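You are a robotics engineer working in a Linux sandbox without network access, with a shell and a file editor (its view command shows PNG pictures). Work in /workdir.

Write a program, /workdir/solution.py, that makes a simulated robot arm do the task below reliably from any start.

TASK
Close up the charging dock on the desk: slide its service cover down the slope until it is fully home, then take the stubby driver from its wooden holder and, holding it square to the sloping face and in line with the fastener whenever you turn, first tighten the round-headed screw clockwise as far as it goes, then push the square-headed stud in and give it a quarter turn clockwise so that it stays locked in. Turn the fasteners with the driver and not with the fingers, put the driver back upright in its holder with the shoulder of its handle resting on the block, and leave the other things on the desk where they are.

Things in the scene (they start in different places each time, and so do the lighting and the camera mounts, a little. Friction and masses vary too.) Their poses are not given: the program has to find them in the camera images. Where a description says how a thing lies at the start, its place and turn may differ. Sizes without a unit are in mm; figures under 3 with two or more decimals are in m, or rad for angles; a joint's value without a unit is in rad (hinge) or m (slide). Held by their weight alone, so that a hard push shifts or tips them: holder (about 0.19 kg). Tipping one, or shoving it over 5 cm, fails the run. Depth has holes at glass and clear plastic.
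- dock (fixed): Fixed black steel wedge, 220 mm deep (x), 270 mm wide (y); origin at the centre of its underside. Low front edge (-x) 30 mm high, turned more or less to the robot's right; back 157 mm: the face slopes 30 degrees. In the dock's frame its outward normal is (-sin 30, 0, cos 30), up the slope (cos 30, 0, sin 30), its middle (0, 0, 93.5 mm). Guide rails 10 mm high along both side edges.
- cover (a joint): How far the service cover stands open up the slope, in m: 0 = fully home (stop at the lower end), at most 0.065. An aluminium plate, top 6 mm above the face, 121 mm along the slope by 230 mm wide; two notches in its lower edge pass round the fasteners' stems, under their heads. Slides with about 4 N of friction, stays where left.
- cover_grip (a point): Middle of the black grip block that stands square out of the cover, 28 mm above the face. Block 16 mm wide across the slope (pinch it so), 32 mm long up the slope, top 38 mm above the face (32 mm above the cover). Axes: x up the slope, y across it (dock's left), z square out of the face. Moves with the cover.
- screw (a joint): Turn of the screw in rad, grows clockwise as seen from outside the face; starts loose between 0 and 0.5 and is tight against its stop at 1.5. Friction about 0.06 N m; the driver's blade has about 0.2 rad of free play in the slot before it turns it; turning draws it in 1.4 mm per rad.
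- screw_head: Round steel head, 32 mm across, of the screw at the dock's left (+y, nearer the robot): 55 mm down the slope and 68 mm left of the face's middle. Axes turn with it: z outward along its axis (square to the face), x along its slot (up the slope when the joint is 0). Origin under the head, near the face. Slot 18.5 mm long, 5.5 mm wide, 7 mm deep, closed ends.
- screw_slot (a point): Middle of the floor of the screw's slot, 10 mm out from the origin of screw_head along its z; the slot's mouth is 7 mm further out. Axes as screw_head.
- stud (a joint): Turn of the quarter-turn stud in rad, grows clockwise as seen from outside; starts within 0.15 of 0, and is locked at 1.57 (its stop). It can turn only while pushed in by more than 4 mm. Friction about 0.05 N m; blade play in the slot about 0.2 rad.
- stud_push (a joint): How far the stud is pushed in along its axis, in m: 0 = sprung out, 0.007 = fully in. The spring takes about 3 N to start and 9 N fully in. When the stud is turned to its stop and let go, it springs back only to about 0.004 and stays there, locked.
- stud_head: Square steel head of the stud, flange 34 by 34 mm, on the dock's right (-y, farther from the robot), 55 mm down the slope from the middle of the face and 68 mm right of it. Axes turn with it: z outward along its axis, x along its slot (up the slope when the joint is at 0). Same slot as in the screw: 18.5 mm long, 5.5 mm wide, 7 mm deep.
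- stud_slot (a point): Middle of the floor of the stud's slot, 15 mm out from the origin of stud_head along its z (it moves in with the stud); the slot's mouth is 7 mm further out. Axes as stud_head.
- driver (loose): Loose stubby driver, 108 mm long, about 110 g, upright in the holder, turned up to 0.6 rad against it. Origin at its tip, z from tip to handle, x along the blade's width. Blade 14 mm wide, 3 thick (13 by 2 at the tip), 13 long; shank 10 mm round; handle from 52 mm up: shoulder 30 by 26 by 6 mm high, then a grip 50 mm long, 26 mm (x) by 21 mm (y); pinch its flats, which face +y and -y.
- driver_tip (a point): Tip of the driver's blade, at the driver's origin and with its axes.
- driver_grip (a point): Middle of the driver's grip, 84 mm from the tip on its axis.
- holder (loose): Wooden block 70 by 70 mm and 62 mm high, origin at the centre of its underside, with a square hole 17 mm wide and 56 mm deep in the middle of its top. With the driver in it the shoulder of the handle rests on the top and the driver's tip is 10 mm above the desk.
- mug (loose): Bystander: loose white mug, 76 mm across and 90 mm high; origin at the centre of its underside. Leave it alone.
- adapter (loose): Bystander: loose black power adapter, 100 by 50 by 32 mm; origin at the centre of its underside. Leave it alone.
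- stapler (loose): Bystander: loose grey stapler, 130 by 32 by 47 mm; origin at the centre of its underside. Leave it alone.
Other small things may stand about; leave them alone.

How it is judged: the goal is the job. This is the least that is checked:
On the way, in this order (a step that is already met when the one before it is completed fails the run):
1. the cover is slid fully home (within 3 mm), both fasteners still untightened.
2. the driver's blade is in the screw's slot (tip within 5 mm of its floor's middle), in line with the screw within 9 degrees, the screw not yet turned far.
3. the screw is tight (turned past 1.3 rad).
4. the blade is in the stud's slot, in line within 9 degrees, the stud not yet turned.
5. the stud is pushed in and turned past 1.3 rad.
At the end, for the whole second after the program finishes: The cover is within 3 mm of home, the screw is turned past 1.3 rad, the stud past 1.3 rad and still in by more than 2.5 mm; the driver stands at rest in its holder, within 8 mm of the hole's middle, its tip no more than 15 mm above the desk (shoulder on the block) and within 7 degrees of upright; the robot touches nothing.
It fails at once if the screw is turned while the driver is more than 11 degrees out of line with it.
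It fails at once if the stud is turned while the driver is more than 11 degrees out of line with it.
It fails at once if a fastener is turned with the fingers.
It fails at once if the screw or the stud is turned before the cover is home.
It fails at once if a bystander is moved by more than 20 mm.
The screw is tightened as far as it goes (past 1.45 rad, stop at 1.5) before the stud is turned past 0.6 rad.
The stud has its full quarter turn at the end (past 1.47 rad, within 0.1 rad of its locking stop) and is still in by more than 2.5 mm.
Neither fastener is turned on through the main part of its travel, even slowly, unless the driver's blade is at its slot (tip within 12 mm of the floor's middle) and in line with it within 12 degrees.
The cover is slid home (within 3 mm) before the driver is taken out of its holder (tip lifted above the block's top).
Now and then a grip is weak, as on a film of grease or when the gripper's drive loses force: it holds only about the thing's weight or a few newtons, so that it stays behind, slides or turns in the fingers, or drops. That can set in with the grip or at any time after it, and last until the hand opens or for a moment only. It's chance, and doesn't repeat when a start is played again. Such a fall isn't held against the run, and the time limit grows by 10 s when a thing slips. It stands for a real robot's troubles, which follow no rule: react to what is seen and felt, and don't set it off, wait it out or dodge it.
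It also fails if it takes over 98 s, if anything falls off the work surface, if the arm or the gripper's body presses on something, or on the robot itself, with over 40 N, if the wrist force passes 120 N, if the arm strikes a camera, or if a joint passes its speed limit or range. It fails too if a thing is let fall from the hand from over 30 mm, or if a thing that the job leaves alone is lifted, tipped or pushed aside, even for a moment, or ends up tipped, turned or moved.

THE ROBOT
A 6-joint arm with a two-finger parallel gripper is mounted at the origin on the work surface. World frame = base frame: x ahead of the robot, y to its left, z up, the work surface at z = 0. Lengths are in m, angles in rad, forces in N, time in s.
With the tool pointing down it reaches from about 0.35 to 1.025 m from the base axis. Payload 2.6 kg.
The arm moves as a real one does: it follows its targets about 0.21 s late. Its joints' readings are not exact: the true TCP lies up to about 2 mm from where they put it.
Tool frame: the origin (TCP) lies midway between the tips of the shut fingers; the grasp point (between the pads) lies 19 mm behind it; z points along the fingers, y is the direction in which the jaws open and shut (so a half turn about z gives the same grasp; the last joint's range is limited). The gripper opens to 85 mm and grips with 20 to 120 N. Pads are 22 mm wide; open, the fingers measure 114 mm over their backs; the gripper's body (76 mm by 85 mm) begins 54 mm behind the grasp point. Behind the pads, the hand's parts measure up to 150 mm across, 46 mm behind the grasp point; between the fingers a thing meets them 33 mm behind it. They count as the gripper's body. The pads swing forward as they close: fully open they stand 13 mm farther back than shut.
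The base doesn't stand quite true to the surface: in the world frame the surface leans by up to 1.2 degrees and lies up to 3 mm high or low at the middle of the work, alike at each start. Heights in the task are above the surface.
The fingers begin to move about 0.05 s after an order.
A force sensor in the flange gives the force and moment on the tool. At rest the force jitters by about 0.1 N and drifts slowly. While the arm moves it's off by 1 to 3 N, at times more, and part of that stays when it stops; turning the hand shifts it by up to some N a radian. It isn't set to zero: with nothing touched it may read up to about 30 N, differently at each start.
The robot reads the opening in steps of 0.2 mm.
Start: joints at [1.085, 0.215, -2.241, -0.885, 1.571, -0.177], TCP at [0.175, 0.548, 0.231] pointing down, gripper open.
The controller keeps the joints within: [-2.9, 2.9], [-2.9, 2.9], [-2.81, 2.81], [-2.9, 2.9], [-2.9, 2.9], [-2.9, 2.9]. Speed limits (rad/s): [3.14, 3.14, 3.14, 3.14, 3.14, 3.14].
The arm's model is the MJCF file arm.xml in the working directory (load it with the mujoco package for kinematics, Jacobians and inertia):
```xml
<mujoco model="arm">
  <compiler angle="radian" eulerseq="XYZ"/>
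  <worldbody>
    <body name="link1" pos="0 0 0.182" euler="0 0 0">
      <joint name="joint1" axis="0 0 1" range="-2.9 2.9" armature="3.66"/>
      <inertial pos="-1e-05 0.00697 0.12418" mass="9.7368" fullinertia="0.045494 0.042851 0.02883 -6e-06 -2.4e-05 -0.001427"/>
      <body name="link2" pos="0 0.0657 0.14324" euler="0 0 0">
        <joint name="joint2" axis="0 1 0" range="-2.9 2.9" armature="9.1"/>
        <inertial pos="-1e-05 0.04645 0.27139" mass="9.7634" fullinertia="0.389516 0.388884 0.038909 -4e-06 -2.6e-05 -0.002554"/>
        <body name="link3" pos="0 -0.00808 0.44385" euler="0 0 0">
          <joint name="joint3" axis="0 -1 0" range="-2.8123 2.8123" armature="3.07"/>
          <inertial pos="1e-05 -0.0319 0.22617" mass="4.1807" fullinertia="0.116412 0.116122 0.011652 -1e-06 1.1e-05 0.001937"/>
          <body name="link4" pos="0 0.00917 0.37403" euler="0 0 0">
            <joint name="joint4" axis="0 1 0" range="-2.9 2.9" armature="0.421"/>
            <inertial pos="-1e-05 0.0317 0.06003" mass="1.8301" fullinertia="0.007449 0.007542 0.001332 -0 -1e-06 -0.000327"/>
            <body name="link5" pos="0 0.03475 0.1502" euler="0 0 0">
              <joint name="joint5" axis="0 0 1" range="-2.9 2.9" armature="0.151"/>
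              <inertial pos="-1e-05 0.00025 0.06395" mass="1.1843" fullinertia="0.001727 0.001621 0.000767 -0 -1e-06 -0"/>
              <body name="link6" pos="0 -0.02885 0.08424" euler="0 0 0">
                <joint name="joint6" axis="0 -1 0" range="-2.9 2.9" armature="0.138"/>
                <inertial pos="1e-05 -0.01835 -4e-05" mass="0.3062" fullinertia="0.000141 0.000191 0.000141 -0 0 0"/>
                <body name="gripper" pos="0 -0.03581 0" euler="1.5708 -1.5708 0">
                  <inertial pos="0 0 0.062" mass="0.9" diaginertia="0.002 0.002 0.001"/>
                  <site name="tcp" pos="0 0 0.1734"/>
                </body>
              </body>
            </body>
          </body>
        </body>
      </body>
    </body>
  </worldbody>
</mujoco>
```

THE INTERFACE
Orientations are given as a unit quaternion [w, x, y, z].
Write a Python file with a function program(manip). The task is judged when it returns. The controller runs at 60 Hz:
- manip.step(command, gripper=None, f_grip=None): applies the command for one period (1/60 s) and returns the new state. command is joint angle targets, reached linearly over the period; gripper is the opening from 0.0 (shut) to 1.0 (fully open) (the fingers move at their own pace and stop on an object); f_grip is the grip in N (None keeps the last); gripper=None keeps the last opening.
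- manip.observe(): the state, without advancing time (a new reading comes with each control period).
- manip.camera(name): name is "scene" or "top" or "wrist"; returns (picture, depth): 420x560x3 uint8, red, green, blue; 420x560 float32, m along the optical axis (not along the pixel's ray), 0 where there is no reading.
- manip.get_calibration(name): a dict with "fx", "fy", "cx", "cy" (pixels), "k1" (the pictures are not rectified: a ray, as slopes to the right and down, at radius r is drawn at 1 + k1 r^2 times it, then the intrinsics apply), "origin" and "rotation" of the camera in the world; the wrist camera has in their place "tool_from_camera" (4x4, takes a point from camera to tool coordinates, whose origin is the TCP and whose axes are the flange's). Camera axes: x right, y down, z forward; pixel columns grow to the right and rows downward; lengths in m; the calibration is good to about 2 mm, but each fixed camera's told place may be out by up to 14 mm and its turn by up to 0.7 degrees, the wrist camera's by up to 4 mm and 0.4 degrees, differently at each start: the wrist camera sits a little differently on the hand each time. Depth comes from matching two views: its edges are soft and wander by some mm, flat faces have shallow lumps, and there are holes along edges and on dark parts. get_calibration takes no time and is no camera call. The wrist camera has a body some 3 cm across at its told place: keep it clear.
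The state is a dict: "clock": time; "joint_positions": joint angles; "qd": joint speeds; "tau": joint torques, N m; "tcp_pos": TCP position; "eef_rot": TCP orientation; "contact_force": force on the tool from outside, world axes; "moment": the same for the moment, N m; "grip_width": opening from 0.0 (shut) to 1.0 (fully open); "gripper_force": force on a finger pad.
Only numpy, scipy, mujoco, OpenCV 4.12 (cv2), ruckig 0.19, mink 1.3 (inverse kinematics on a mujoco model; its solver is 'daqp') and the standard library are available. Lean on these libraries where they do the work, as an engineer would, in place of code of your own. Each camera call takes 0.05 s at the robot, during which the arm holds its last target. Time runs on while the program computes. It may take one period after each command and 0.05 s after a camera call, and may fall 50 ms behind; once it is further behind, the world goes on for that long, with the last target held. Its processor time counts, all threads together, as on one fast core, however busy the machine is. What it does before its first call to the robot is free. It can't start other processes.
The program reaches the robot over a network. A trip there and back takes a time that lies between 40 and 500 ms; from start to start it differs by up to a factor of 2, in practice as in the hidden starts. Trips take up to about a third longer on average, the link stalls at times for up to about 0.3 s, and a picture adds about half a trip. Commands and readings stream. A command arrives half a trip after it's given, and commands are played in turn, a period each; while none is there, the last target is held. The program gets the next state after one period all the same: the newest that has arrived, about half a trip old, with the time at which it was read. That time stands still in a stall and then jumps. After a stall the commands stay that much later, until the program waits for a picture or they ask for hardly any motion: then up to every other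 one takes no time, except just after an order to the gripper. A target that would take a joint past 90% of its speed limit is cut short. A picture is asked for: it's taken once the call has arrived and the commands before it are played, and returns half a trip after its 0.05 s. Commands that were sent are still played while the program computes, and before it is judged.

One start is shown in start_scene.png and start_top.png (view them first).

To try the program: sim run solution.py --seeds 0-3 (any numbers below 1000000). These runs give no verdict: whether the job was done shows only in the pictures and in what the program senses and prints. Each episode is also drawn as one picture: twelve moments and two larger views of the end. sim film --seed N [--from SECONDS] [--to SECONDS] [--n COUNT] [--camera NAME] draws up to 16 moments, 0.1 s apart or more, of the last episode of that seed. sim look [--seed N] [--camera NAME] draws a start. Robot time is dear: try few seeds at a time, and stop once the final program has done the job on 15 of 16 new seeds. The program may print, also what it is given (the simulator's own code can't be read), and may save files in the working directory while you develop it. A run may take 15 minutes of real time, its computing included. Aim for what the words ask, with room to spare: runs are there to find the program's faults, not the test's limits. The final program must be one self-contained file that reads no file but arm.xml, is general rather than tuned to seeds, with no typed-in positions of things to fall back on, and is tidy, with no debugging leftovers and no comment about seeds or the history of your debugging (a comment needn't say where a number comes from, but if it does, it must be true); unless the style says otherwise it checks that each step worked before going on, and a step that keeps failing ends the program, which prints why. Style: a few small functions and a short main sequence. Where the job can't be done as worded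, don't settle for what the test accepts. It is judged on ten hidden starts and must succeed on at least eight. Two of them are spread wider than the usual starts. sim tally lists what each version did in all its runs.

```bash
cd /workdir; ls -la; sim --help; nproc; python -V
```

View /workdir/start_scene.png

View /workdir/start_top.png

```text
total 648
drwxr-xr-x  3 agent agent   4096 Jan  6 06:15 .
drwxr-xr-x 23 root  root    4096 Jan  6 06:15 ..
-rw-r--r--  1 agent agent   2092 Jan  1  1970 arm.xml
drwxr-xr-x  2 agent agent   4096 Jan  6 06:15 pics
-rw-r--r--  1 agent agent 324547 Jan  1  1970 start_scene.png
-rw-r--r--  1 agent agent 317896 Jan  1  1970 start_top.png
usage: sim [-h] {run,look,film,tally} ...

positional arguments:
  {run,look,film,tally}

options:
  -h, --help            show this help message and exit
4
Python 3.13.15
```

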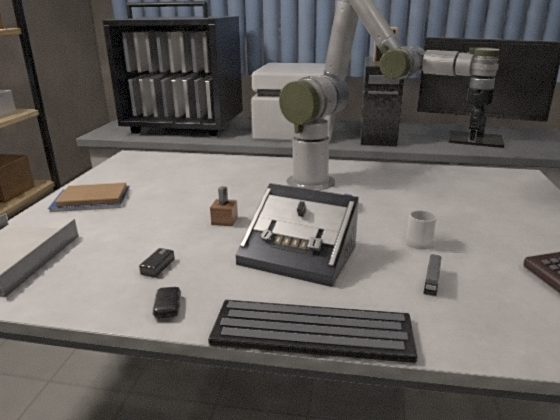

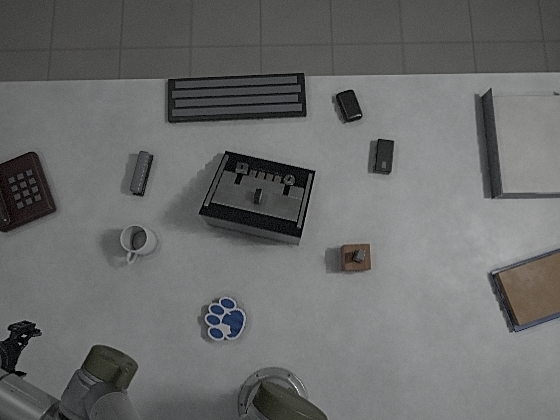

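```bash
cd /workdir; sim run --help; sim look --help; sim film --help; sim tally; ls pics; cat arm.xml | head -5; python -c "import matplotlib; print('mpl')"; pip list 2>/dev/null
```

```text
usage: sim run [-h] [--seeds SEEDS] [--film] program

positional arguments:
  program

options:
  -h, --help     show this help message and exit
  --seeds SEEDS
  --film
usage: sim look [-h] [--seed SEED] [--camera CAMERA]

options:
  -h, --help       show this help message and exit
  --seed SEED
  --camera CAMERA
usage: sim film [-h] [--seed SEED] [--from START] [--to STOP] [--n N]
                [--camera CAMERA]

options:
  -h, --help       show this help message and exit
  --seed SEED
  --from START
  --to STOP
  --n N
  --camera CAMERA
no runs yet
<mujoco model="arm">
  <compiler angle="radian" eulerseq="XYZ"/>
  <worldbody>
    <body name="link1" pos="0 0 0.182" euler="0 0 0">
      <joint name="joint1" axis="0 0 1" range="-2.9 2.9" armature="3.66"/>
Traceback (most recent call last):
  File "<string>", line 1, in <module>
    import matplotlib; print('mpl')
    ^^^^^^^^^^^^^^^^^
ModuleNotFoundError: No module named 'matplotlib'
```

```bash
cd /workdir; mkdir -p data; cat > probe0.py <<'E'
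import numpy as np, pickle, time, os
def program(manip):
    s=manip.observe(); print(s)
    out={'s':s}
    for n in ('scene','top','wrist'):
        t=manip.observe()['clock']
        out[n]=(*manip.camera(n),manip.get_calibration(n))
        print(n,manip.observe()['clock']-t,out[n][2])
    k=len(os.listdir('data'))
    pickle.dump(out,open(f'data/start_{k}_{int(time.time()*1000)%100000}.pkl','wb'))
E
sim run probe0.py --seeds 0-5; ls data pics
```

```text
seed 0: ran (1.77 s)
  peaks (forces smoothed over 0.04 s; joint_speed as a share of its limit): {'wrist_N': 0.09, 'joint_speed': 0.0}
  printed:
    {'clock': 0.0, 'joint_positions': array([ 1.08463558,  0.21502455, -2.24678982, -0.88062066,  1.57081632,
           -0.17751818]), 'qd': array([ 9.24486824e-04, -3.39707026e-04, -2.85533049e-03,  6.92374225e-05,
           -1.22116256e-03,  3.70958500e-05]), 'tau': array([-7.14544657e-01, -5.59444347e+01,  2.21654244e+01, -6.53248255e+00,
           -4.73043872e-03,  1.70080215e-02]), 'tcp_pos': array([0.17270416, 0.54413365, 0.22749634]), 'eef_rot': array([ 0.0022689 ,  0.80738172,  0.59000655, -0.00467742]), 'contact_force': array([  3.57514185,   6.43296035, -10.74723839]), 'moment': array([ 0.16724504, -0.21174351, -0.07056796]), 'gripper_force': 0.0, 'grip_width': 0.9993442622950818}
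    scene 0.125 {'fx': 448.68279493871853, 'fy': 448.68279493871853, 'cx': 284.24292573141867, 'cy': 207.84892714931217, 'k1': -0.04483341748163065, 'origin': array([1.62421635, 0.17687832, 0.65905591]), 'rotation': array([-0.34267779,  0.54463891,  0.64782171, -0.40775901])}
    top 0.13329999999999997 {'fx': 438.5976818586926, 'fy': 438.5976818586926, 'cx': 275.45893979319584, 'cy': 218.14347209200844, 'k1': -0.012277967418760144, 'origin': array([ 0.29103026, -0.01701566,  1.2299179 ]), 'rotation': array([ 0.06465048, -0.693099  ,  0.71392105, -0.07583418])}
    wrist 0.1834 {'fx': 395.2738551643446, 'fy': 395.2738551643446, 'cx': 283.48942946163754, 'cy': 207.26223815404873, 'k1': -0.008961884376062369, 'tool_from_camera': array([[ 1.09282921e-03, -9.65510300e-01, -2.60362565e-01,
             6.62574812e-02],
           [ 9.99998415e-01,  6.89225056e-04,  1.64145559e-03,
             1.44465717e-02],
           [-1.40539388e-03, -2.60363947e-01,  9.65509524e-01,
            -1.42845611e-01],
           [ 0.00000000e+00,  0.00000000e+00,  0.00000000e+00,
             1.00000000e+00]])}
seed 1: ran (1.73 s)
  peaks (forces smoothed over 0.04 s; joint_speed as a share of its limit): {'wrist_N': 0.09, 'joint_speed': 0.0}
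  printed:
    {'clock': 0.0, 'joint_positions': array([ 1.08464398,  0.21503225, -2.24680153, -0.88062902,  1.57081869,
           -0.17749596]), 'qd': array([-8.72607923e-05,  3.73504482e-04, -2.63954217e-03,  6.17262506e-04,
            1.59421524e-03,  1.31368900e-03]), 'tau': array([-7.05369508e-01, -5.59999167e+01,  2.21863653e+01, -6.52619914e+00,
            4.20240816e-02,  3.94846287e-02]), 'tcp_pos': array([0.17269677, 0.54413097, 0.22748848]), 'eef_rot': array([ 0.00227033,  0.80738578,  0.59000095, -0.00468288]), 'contact_force': array([ 0.83683816, -6.44534643, -2.77975549]), 'moment': array([-0.06771794,  0.02479621, -0.06961236]), 'gripper_force': 0.0, 'grip_width': 0.9993442622950818}
    scene 0.1083 {'fx': 448.68279493871853, 'fy': 448.68279493871853, 'cx': 284.24292573141867, 'cy': 207.84892714931217, 'k1': -0.04483341748163065, 'origin': array([1.62992167, 0.15709909, 0.61324525]), 'rotation': array([-0.35070961,  0.54902087,  0.63867033, -0.40948634])}
    top 0.14999999999999997 {'fx': 438.5976818586926, 'fy': 438.5976818586926, 'cx': 275.45893979319584, 'cy': 218.14347209200844, 'k1': -0.012277967418760144, 'origin': array([ 0.26380655, -0.00319744,  1.24474228]), 'rotation': array([ 0.07148363, -0.68928243,  0.71704579, -0.07500104])}
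    wrist 0.14170000000000005 {'fx': 395.2738551643446, 'fy': 395.2738551643446, 'cx': 283.48942946163754, 'cy': 207.26223815404873, 'k1': -0.008961884376062369, 'tool_from_camera': array([[ 1.09282921e-03, -9.65510300e-01, -2.60362565e-01,
             6.62574047e-02],
           [ 9.99998415e-01,  6.89225056e-04,  1.64145559e-03,
             1.44475808e-02],
           [-1.40539388e-03, -2.60363947e-01,  9.65509524e-01,
            -1.42847637e-01],
           [ 0.00000000e+00,  0.00000000e+00,  0.00000000e+00,
             1.00000000e+00]])}
seed 2: ran (1.75 s)
  peaks (forces smoothed over 0.04 s; joint_speed as a share of its limit): {'wrist_N': 0.09, 'joint_speed': 0.0}
  printed:
    {'clock': 0.0, 'joint_positions': array([ 1.08465529,  0.21503253, -2.24679613, -0.88062145,  1.57080955,
           -0.17748922]), 'qd': array([-0.00026971, -0.00053996, -0.00045978,  0.00120603,  0.00088529,
           -0.00103871]), 'tau': array([-7.14392661e-01, -5.60372124e+01,  2.21637710e+01, -6.53332602e+00,
           -8.91265378e-04, -3.03937135e-02]), 'tcp_pos': array([0.17269302, 0.54413281, 0.22748908]), 'eef_rot': array([ 0.00227502,  0.80738441,  0.59000281, -0.00468196]), 'contact_force': array([-0.27122412, -2.1990509 , -9.30618544]), 'moment': array([ 0.07275885,  0.13017097, -0.03214849]), 'gripper_force': 0.0, 'grip_width': 0.9993442622950818}
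    scene 0.1167 {'fx': 448.68279493871853, 'fy': 448.68279493871853, 'cx': 284.24292573141867, 'cy': 207.84892714931217, 'k1': -0.04483341748163065, 'origin': array([1.64069381, 0.1891392 , 0.63650473]), 'rotation': array([-0.33297993,  0.5475361 ,  0.64416728, -0.41758484])}
    top 0.15830000000000002 {'fx': 438.5976818586926, 'fy': 438.5976818586926, 'cx': 275.45893979319584, 'cy': 218.14347209200844, 'k1': -0.012277967418760144, 'origin': array([0.28241688, 0.01014665, 1.25856578]), 'rotation': array([ 0.06364652, -0.66628849,  0.73832022, -0.08301818])}
    wrist 0.1417 {'fx': 395.2738551643446, 'fy': 395.2738551643446, 'cx': 283.48942946163754, 'cy': 207.26223815404873, 'k1': -0.008961884376062369, 'tool_from_camera': array([[ 1.09282921e-03, -9.65510300e-01, -2.60362565e-01,
             6.62556139e-02],
           [ 9.99998415e-01,  6.89225056e-04,  1.64145559e-03,
             1.44470075e-02],
           [-1.40539388e-03, -2.60363947e-01,  9.65509524e-01,
            -1.42849152e-01],
           [ 0.00000000e+00,  0.00000000e+00,  0.00000000e+00,
             1.00000000e+00]])}
seed 3: ran (1.76 s)
  peaks (forces smoothed over 0.04 s; joint_speed as a share of its limit): {'wrist_N': 0.09, 'joint_speed': 0.0}
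  printed:
    {'clock': 0.0, 'joint_positions': array([ 1.08464714,  0.21503102, -2.24680452, -0.8806224 ,  1.57083   ,
           -0.17750038]), 'qd': array([-0.00051066,  0.0008466 , -0.00123006,  0.00149727, -0.00029026,
           -0.00069513]), 'tau': array([-7.49805005e-01, -5.60998728e+01,  2.21542390e+01, -6.48585799e+00,
            1.90745292e-02, -5.98368849e-03]), 'tcp_pos': array([0.17269124, 0.54413007, 0.22748624]), 'eef_rot': array([ 0.00226708,  0.80738354,  0.59000397, -0.00468913]), 'contact_force': array([3.1314379 , 0.20025147, 0.70816565]), 'moment': array([ 0.0035363 , -0.04260456, -0.01810281]), 'gripper_force': 0.0, 'grip_width': 0.9993442622950818}
    scene 0.1167 {'fx': 448.68279493871853, 'fy': 448.68279493871853, 'cx': 284.24292573141867, 'cy': 207.84892714931217, 'k1': -0.04483341748163065, 'origin': array([1.64254399, 0.17553499, 0.63854503]), 'rotation': array([-0.33496629,  0.5482676 ,  0.64458786, -0.41437508])}
    top 0.15 {'fx': 438.5976818586926, 'fy': 438.5976818586926, 'cx': 275.45893979319584, 'cy': 218.14347209200844, 'k1': -0.012277967418760144, 'origin': array([ 0.29450705, -0.00616465,  1.2578932 ]), 'rotation': array([-0.05674199,  0.71308155, -0.69577208,  0.06477847])}
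    wrist 0.1583 {'fx': 395.2738551643446, 'fy': 395.2738551643446, 'cx': 283.48942946163754, 'cy': 207.26223815404873, 'k1': -0.008961884376062369, 'tool_from_camera': array([[ 1.09282921e-03, -9.65510300e-01, -2.60362565e-01,
             6.62565513e-02],
           [ 9.99998415e-01,  6.89225056e-04,  1.64145559e-03,
             1.44465743e-02],
           [-1.40539388e-03, -2.60363947e-01,  9.65509524e-01,
            -1.42846976e-01],
           [ 0.00000000e+00,  0.00000000e+00,  0.00000000e+00,
             1.00000000e+00]])}
seed 4: ran (1.93 s)
  peaks (forces smoothed over 0.04 s; joint_speed as a share of its limit): {'wrist_N': 0.09, 'joint_speed': 0.0}
  printed:
    {'clock': 0.0, 'joint_positions': array([ 1.08464596,  0.2150326 , -2.2467985 , -0.88061566,  1.57082044,
           -0.17750096]), 'qd': array([ 3.29631310e-05,  4.62048487e-04, -1.80632436e-03,  2.50860347e-05,
           -6.76507694e-04,  3.85120100e-04]), 'tau': array([-7.21771430e-01, -5.60700407e+01,  2.21540495e+01, -6.51654735e+00,
           -3.87299308e-02, -2.30693111e-02]), 'tcp_pos': array([0.17269456, 0.54413006, 0.2274866 ]), 'eef_rot': array([ 0.00227187,  0.8073837 ,  0.59000375, -0.00468807]), 'contact_force': array([-8.03482343, -0.86563588, -2.31911961]), 'moment': array([ 0.00084183,  0.25004362, -0.08804531]), 'gripper_force': 0.0, 'grip_width': 0.9993442622950818}
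    scene 0.1667 {'fx': 448.68279493871853, 'fy': 448.68279493871853, 'cx': 284.24292573141867, 'cy': 207.84892714931217, 'k1': -0.04483341748163065, 'origin': array([1.63933623, 0.19828992, 0.64472578]), 'rotation': array([-0.34346148,  0.54600042,  0.63786421, -0.42076953])}
    top 0.20000000000000004 {'fx': 438.5976818586926, 'fy': 438.5976818586926, 'cx': 275.45893979319584, 'cy': 218.14347209200844, 'k1': -0.012277967418760144, 'origin': array([ 0.26650301, -0.01746206,  1.24482052]), 'rotation': array([-0.07029729,  0.73183519, -0.67355981,  0.07611003])}
    wrist 0.21660000000000001 {'fx': 395.2738551643446, 'fy': 395.2738551643446, 'cx': 283.48942946163754, 'cy': 207.26223815404873, 'k1': -0.008961884376062369, 'tool_from_camera': array([[ 1.09282921e-03, -9.65510300e-01, -2.60362565e-01,
             6.62581638e-02],
           [ 9.99998415e-01,  6.89225056e-04,  1.64145559e-03,
             1.44482703e-02],
           [-1.40539388e-03, -2.60363947e-01,  9.65509524e-01,
            -1.42847830e-01],
           [ 0.00000000e+00,  0.00000000e+00,  0.00000000e+00,
             1.00000000e+00]])}
seed 5: ran (1.74 s)
  peaks (forces smoothed over 0.04 s; joint_speed as a share of its limit): {'wrist_N': 0.09, 'joint_speed': 0.0}
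  printed:
    {'clock': 0.0, 'joint_positions': array([ 1.08464778,  0.21502369, -2.24680069, -0.88063521,  1.57082204,
           -0.17751151]), 'qd': array([ 5.90425484e-04,  1.65968582e-03, -2.10346027e-03, -6.27686560e-04,
            4.49690429e-04,  1.40920494e-05]), 'tau': array([-7.17586328e-01, -5.61475867e+01,  2.21116709e+01, -6.49704615e+00,
           -5.00858082e-02,  1.97819563e-02]), 'tcp_pos': array([0.1726953 , 0.54413445, 0.22749512]), 'eef_rot': array([ 0.00226538,  0.80738011,  0.59000878, -0.00467662]), 'contact_force': array([ 1.28967517, -7.50008274, -1.53244678]), 'moment': array([-0.4430955 , -0.14081915,  0.31050673]), 'gripper_force': 0.0, 'grip_width': 0.9993442622950818}
    scene 0.1083 {'fx': 448.68279493871853, 'fy': 448.68279493871853, 'cx': 284.24292573141867, 'cy': 207.84892714931217, 'k1': -0.04483341748163065, 'origin': array([1.63415686, 0.16946354, 0.64159254]), 'rotation': array([-0.34539622,  0.53679428,  0.64928267, -0.41350377])}
    top 0.14999999999999997 {'fx': 438.5976818586926, 'fy': 438.5976818586926, 'cx': 275.45893979319584, 'cy': 218.14347209200844, 'k1': -0.012277967418760144, 'origin': array([0.27779132, 0.00587812, 1.2343501 ]), 'rotation': array([ 0.0612831 , -0.66378023,  0.7412464 , -0.07870169])}
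    wrist 0.15000000000000002 {'fx': 395.2738551643446, 'fy': 395.2738551643446, 'cx': 283.48942946163754, 'cy': 207.26223815404873, 'k1': -0.008961884376062369, 'tool_from_camera': array([[ 1.09282921e-03, -9.65510300e-01, -2.60362565e-01,
             6.62555169e-02],
           [ 9.99998415e-01,  6.89225056e-04,  1.64145559e-03,
             1.44462742e-02],
           [-1.40539388e-03, -2.60363947e-01,  9.65509524e-01,
            -1.42847910e-01],
           [ 0.00000000e+00,  0.00000000e+00,  0.00000000e+00,
             1.00000000e+00]])}
6 run
data:
start_0_48110.pkl
start_1_48287.pkl
start_2_48303.pkl
start_3_48363.pkl
start_4_56102.pkl
start_5_56646.pkl

pics:
```

```bash
cd /workdir; cat > v.py <<'E'
import numpy as np, pickle, glob, cv2
fs=sorted(glob.glob('data/start_*'))
rows=[]
for f in fs:
    o=pickle.load(open(f,'rb'))
    im,d,c=o['top']
    rows.append(im[:,:,::-1])
cv2.imwrite('pics/tops.png',np.vstack([np.hstack(rows[:3]),np.hstack(rows[3:6])]))
o=pickle.load(open(fs[0],'rb'))
r=[]
for n in ('top','scene','wrist'):
    im,d,c=o[n]
    lo,hi=np.percentile(d[d>0],[3,75])
    dd=cv2.applyColorMap(np.uint8(np.clip((d-lo)/(hi-lo),0,1)*255),cv2.COLORMAP_TURBO);dd[d==0]=0
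    r.append(np.vstack([im[:,:,::-1],dd]))
cv2.imwrite('pics/d.png',np.hstack(r))
E
python v.py
```

View /workdir/pics/tops.png

View /workdir/pics/d.png

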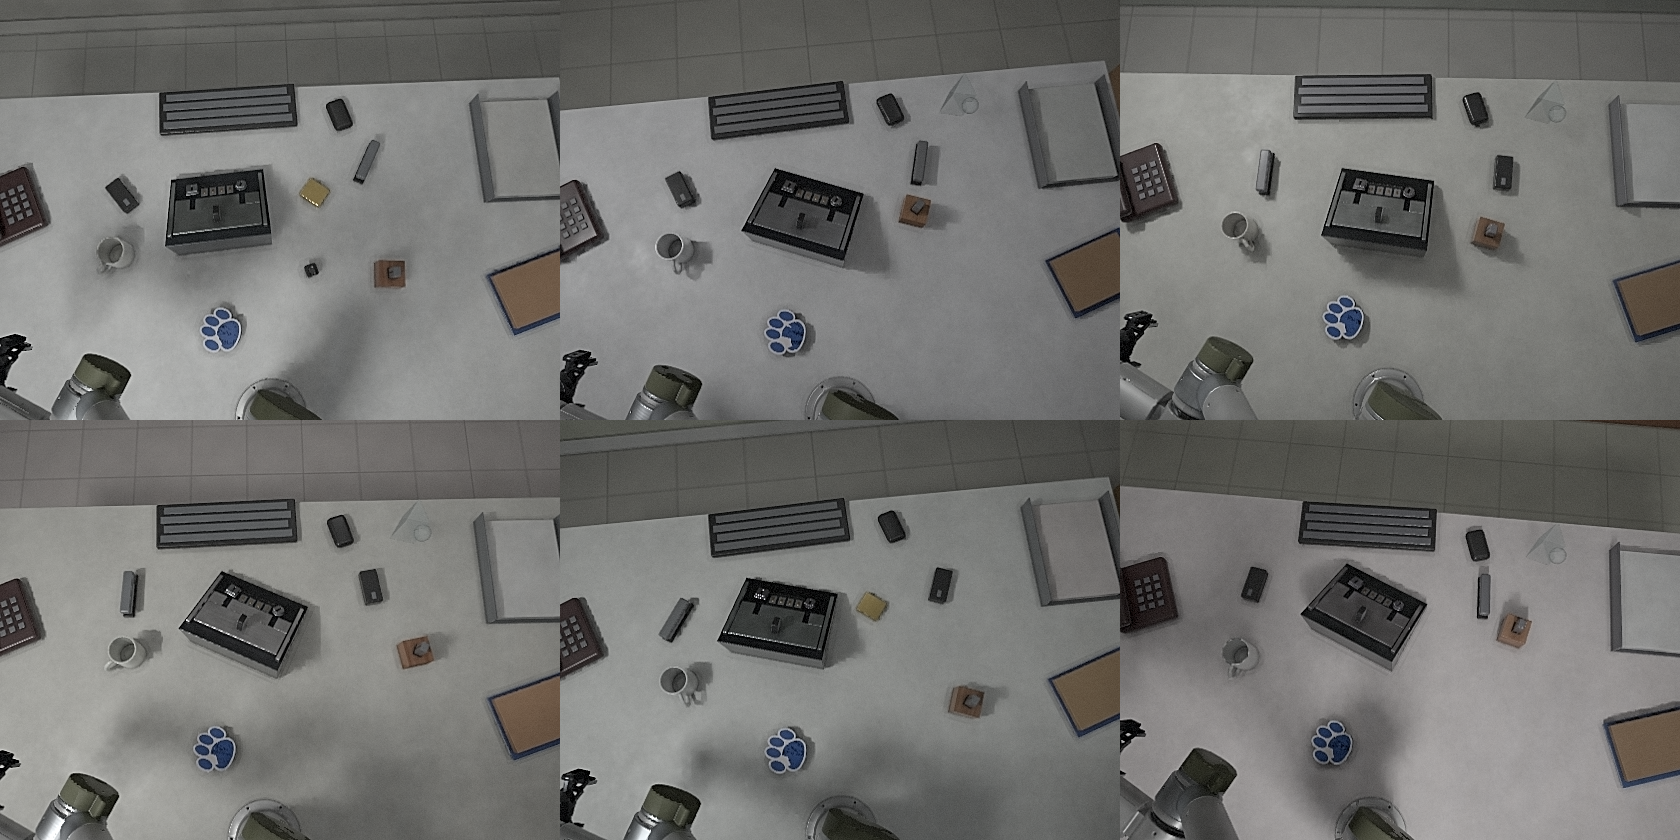

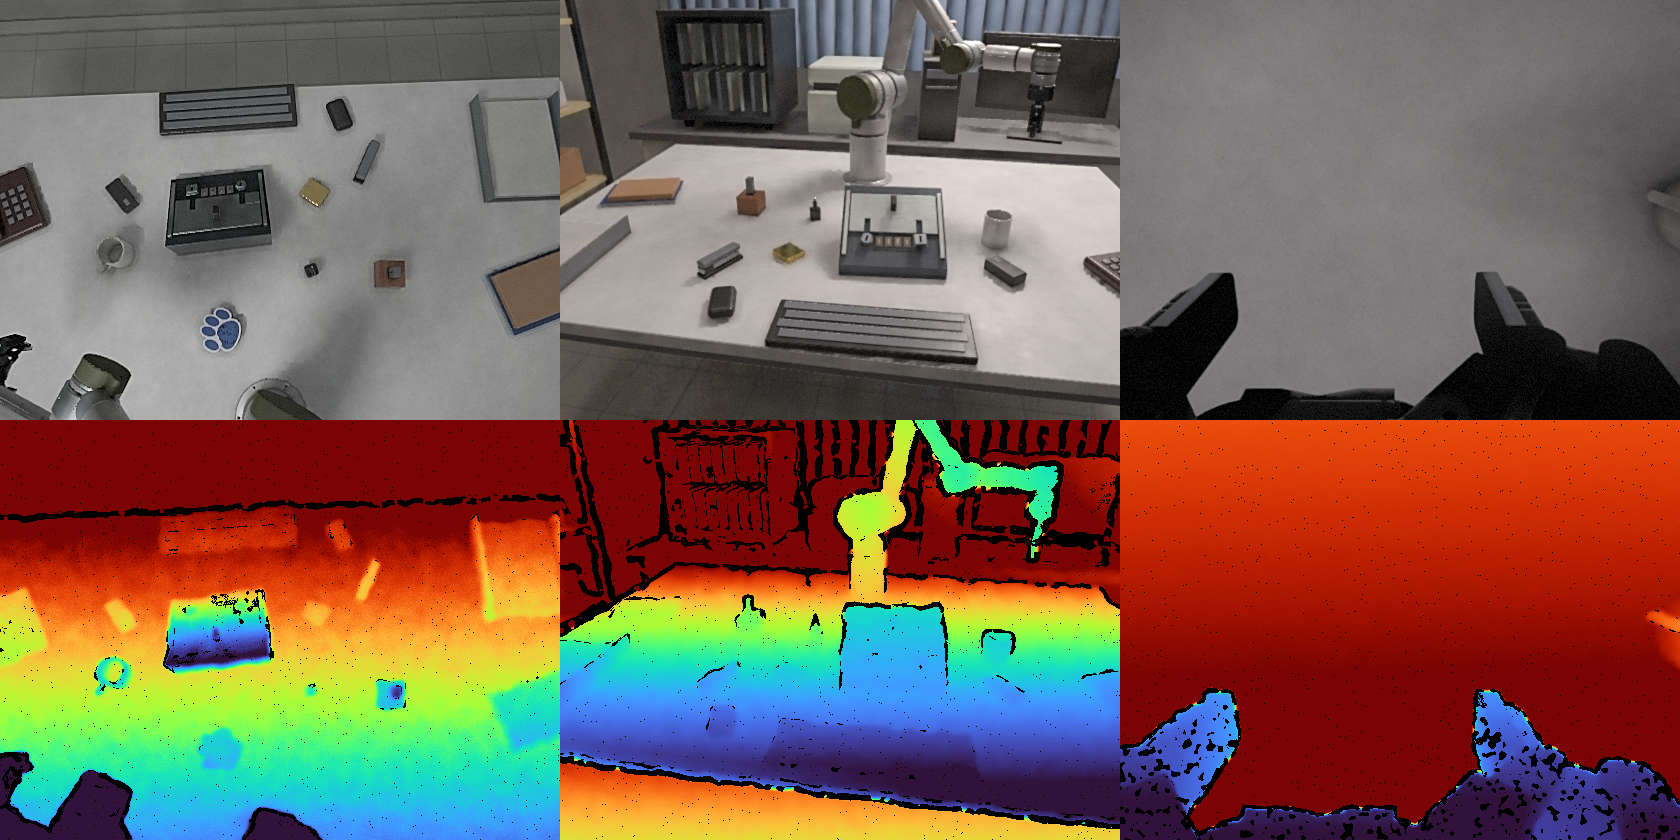

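```bash
cd /workdir; cat > base.py <<'E'
import cv2
import mujoco
import numpy as np
from ruckig import InputParameter, Ruckig, Trajectory
from scipy.optimize import least_squares
from scipy.spatial.transform import Rotation

cv2.setNumThreads(1)
DT = 1 / 60
SLOPE = np.radians(30)
MODEL = mujoco.MjModel.from_xml_path("arm.xml")
DATA = mujoco.MjData(MODEL)

def pose(xyz=(0, 0, 0), rotvec=(0, 0, 0)):
    T = np.eye(4)
    T[:3, :3], T[:3, 3] = Rotation.from_rotvec(rotvec).as_matrix(), xyz
    return T
def shift(x=0., y=0., z=0.): return pose((x, y, z))
def spin(a): return pose(rotvec=(0, 0, a))
inv = np.linalg.inv
def apply(T, p): return np.asarray(p) @ T[:3, :3].T + T[:3, 3]
def quat_pose(p, q):
    T = shift(*p); T[:3, :3] = Rotation.from_quat(q, scalar_first=True).as_matrix(); return T
def rotvec(R): return Rotation.from_matrix(R).as_rotvec()
FLIP = pose(rotvec=(0, np.pi, 0))
def fk(q):
    DATA.qpos[:] = q
    mujoco.mj_kinematics(MODEL, DATA)
    T = np.eye(4)
    T[:3, :3], T[:3, 3] = DATA.site_xmat[0].reshape(3, 3), DATA.site_xpos[0]
    return T
def ik(T, q):
    q, J = np.array(q), np.zeros((6, 6))
    for _ in range(60):
        now = fk(q)
        err = np.r_[T[:3, 3] - now[:3, 3], rotvec(T[:3, :3] @ now[:3, :3].T)]
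        if np.abs(err).max() < 1e-6: return q
        mujoco.mj_comPos(MODEL, DATA)
        mujoco.mj_jacSite(MODEL, DATA, J[:3], J[3:], 0)
        dq = np.linalg.solve(J.T @ J + 1e-6 * np.eye(6), J.T @ err)
        q += dq * min(1, 0.3 / np.abs(dq).max())
    raise RuntimeError("ik")

class View:
    def __init__(s, rgb, depth, cal, T):
        s.rgb, s.depth, s.cal, s.T = rgb, depth, cal, T
        s.f, s.c = np.array([cal['fx'], cal['fy']]), np.array([cal['cx'], cal['cy']])
    def rays(s, uv):
        d = (uv - s.c) / s.f
        r = d
        for _ in range(3): r = d / (1 + s.cal['k1'] * (r * r).sum(-1, keepdims=True))
        return np.concatenate([r, np.ones_like(r[..., :1])], -1)
    def cloud(s):
        v, u = np.nonzero(s.depth > 0)
        return apply(s.T, s.rays(np.c_[u, v]) * s.depth[v, u, None]), s.rgb[v, u]
    def project(s, p):
        p = apply(inv(s.T), p); r = p[..., :2] / p[..., 2:]
        return r * (1 + s.cal['k1'] * (r * r).sum(-1, keepdims=True)) * s.f + s.c
    def ortho(s, F, half, res):
        g = np.arange(-half, half + res/2, res)
        X, Y = np.meshgrid(g, g)
        uv = s.project(apply(F, np.dstack([X, Y, 0 * X]))).astype(np.float32)
        return cv2.remap(s.rgb, uv, None, cv2.INTER_CUBIC)

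def fit_plane(p, tols, coef=None):
    A = np.c_[p[:, :2], np.ones(len(p))]
    if coef is None: coef = np.array([0, 0, np.median(p[:, 2])])
    for tol in tols:
        k = np.abs(A @ coef - p[:, 2]) < tol
        coef = np.linalg.lstsq(A[k], p[k, 2], rcond=None)[0]
    return coef
def plane_frame(coef):
    n = np.array([-coef[0], -coef[1], 1.]); n /= np.linalg.norm(n)
    ax = np.cross([0, 0, 1], n)
    return pose((0, 0, coef[2]), ax)
def survey(v):
    p, c = v.cloud()
    k = (np.hypot(p[:, 0], p[:, 1]) > .2) & (np.hypot(p[:, 0], p[:, 1]) < 1.1) & (p[:, 0] > 0.1) & (abs(p[:, 2]-.05) < .15)
    p, c = p[k], c[k]
    desk = plane_frame(fit_plane(p[::5], (.02, .01, .005, .004)))
    p = apply(inv(desk), p)
    res = .005
    ij = np.int32((p[:, :2] + [0, 1.1]) / res)
    H = np.zeros((221, 441), np.float32)
    np.maximum.at(H, tuple(ij.T), p[:, 2])
    m = cv2.morphologyEx(np.uint8(H > .022), cv2.MORPH_CLOSE, np.ones((2, 2)))
    n, lab, st, _ = cv2.connectedComponentsWithStats(m)
    L = lab[tuple(ij.T)]
    dock = holder = None
    best = 0
    for i in range(1, n):
        if st[i, 4] < 80: continue
        k = (L == i) & (p[:, 2] > .022)
        q, col = p[k], c[k].astype(float)
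        if st[i,4] > 1200 and .13 < np.percentile(q[:, 2], 98) < .19:
            (cx, cy), (w, h), a = cv2.minAreaRect(np.float32(q[:, :2]))
            inner = q[np.hypot(q[:, 0] - cx, q[:, 1] - cy) < .09]
            co = fit_plane(inner, (1, .015, .008))
            yaw = np.arctan2(co[1], co[0])
            loc = apply(spin(-yaw), q)
            lo, hi = np.percentile(loc, [1, 99], axis=0)
            y = (lo[1] + hi[1]) / 2
            g = np.hypot(*co[:2])
            x = np.median(apply(spin(-yaw), inner)[:, 0] - (inner[:, 2] - .0935-.005) / np.tan(SLOPE))
            print('dock', w, h, np.degrees(np.arctan(g)), np.degrees(yaw), x, (lo[0]+hi[0])/2, y)
            dock = desk @ spin(yaw) @ shift(x, y, .0935) @ pose(rotvec=(0, -SLOPE, 0))
        wood = (abs(q[:, 2] - .062) < .012) & (col[:, 0] > 1.15 * col[:, 1]) & (col[:, 0] > 1.3 * col[:, 2])
        if wood.sum() > best and q[:, 2].max() > .09:
            best = wood.sum()
            (cx, cy), (w, h), a = cv2.minAreaRect(np.float32(q[wood, :2]))
            print('holder', cx, cy, w, h, a, best, q[:,2].max())
            holder = desk @ shift(cx, cy, .062) @ spin(np.radians(a))
    return desk, dock, holder
E
cat > t.py <<'E'
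from base import *
import pickle,glob
np.set_printoptions(precision=4,suppress=True)
for f in sorted(glob.glob('data/start_*')):
    o=pickle.load(open(f,'rb')); im,d,c=o['top']
    desk,dock,holder=survey(View(im,d,c,quat_pose(c['origin'],c['rotation'])))
    print(desk[:3,2],desk[2,3],dock[:3,3])
    q0=o['s']['joint_positions']
    print(fk(q0)[:3,3]-o['s']['tcp_pos'])
    q=ik(dock@shift(-.055,.068,.09)@FLIP,[0,0,-1.8,-.5,1.57,0]);print(q)
    print(ik(dock@shift(-.055,.068,.09)@FLIP@spin(1.8),q))
    print(ik(dock@shift(.05,0,.015)@FLIP,q))
E
python t.py
```

```text
holder 0.3485073447227478 -0.32054203748703003 0.06935089081525803 0.06929948180913925 86.45287322998047 412 0.11843116205915641
dock 0.22692888975143433 0.2958501875400543 30.851226070453137 -175.04441942804038 -0.5631775459582521 -0.5583327880408007 -0.09722725559714476
[0.016  0.0052 0.9999] 0.0022457003572204553 [0.5541 0.146  0.0861]
[-0.  0.  0.]
[-0.0048  0.6524 -1.5418 -0.0855  1.5207 -0.0764]
[-0.0048  0.6524 -1.5418 -0.0855  1.5207  1.7236]
[ 0.0818  0.457  -1.9364 -0.2826  1.5651 -0.0021]
dock 0.3073420524597168 0.2282102406024933 32.11828327527233 156.49469595050473 -0.49281136802302616 -0.4886763902768191 -0.260179527638983
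holder 0.6071892976760864 0.034116797149181366 0.07153329253196716 0.0007131407037377357 59.44566345214844 4 0.15795247965127782
holder 0.5310640931129456 -0.2617528438568115 0.06782764196395874 0.07063910365104675 70.04666900634766 390 0.11635713364900806
[0.0077 0.0127 0.9999] 0.009086146696150377 [0.5564 0.0432 0.0978]
[-0.  0.  0.]
[-0.2765  0.5435 -1.6999 -0.1495  1.6251  0.1231]
[-0.2765  0.5435 -1.6999 -0.1495  1.6251  1.9231]
[-0.14    0.3974 -2.0104 -0.3243  1.6927  0.2422]
dock 0.30533406138420105 0.22424493730068207 32.00759079070151 173.9995366797386 -0.5215435638543703 -0.5168487337817393 -0.07928044142092686
holder 0.4682849049568176 -0.2771912217140198 0.06384733319282532 0.07014261186122894 76.17168426513672 369 0.12104661044112211
[0.0132 0.0228 0.9997] 0.01760002764874481 [0.5282 0.0264 0.1036]
[-0.  0.  0.]
[-0.2163  0.5457 -1.6763 -0.1215  1.4934 -0.0842]
[-0.2163  0.5457 -1.6763 -0.1215  1.4934  1.7158]
[-0.1282  0.3497 -2.0517 -0.2967  1.5381 -0.0081]
dock 0.31980839371681213 0.22849713265895844 29.939617368922118 155.13997954503054 -0.5150877260051048 -0.5079624387341112 -0.27848132581547536
holder 0.4781578481197357 -0.4248615801334381 0.06637614965438843 0.07546431571245193 7.5907135009765625 431 0.12016592402819087
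[0.0147 0.0133 0.9998] 0.006620197797938872 [0.5857 0.0373 0.091 ]
[-0.  0.  0.]
[-0.2788  0.6058 -1.6097 -0.1164  1.6335  0.143 ]
[-0.2788  0.6058 -1.6097 -0.1164  1.6335  1.943 ]
[-0.1449  0.4602 -1.927  -0.2993  1.7004  0.2595]
holder 0.30175212025642395 -0.3693556785583496 0.07053133845329285 0.06838572025299072 70.07007598876953 428 0.11828450376662279
dock 0.31783437728881836 0.2274775356054306 29.966750119836696 161.83429601722918 -0.5230788984671899 -0.5189333604290854 -0.28583621612974447
[0.0129 0.0146 0.9998] 0.0007578239213510657 [0.5873 0.1098 0.0851]
[-0.  0.  0.]
[-0.1542  0.6315 -1.582  -0.115   1.6377  0.1495]
[-0.1542  0.6315 -1.582  -0.115   1.6377  1.9495]
[-0.0211  0.4878 -1.9015 -0.3023  1.7041  0.2655]
dock 0.2970679700374603 0.2296423465013504 31.230832279200964 156.87267807845083 -0.5115960010672471 -0.5097260349419043 -0.29424758238296117
holder 0.6680814027786255 0.17851322889328003 0.043999381363391876 0.0 147.4359588623047 2 0.15756110230955875
holder 0.5738855600357056 -0.3542258143424988 0.06740293651819229 0.07347099483013153 73.84140014648438 396 0.12033376227993878
[0.0154 0.0143 0.9998] -0.0039445417249984235 [0.5874 0.0709 0.0795]
[-0.  0.  0.]
[-0.2269  0.6248 -1.6137 -0.1398  1.6437  0.1622]
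[-0.2269  0.6248 -1.6137 -0.1398  1.6437  1.9622]
[-0.0899  0.4878 -1.9245 -0.3265  1.712   0.2816]
```

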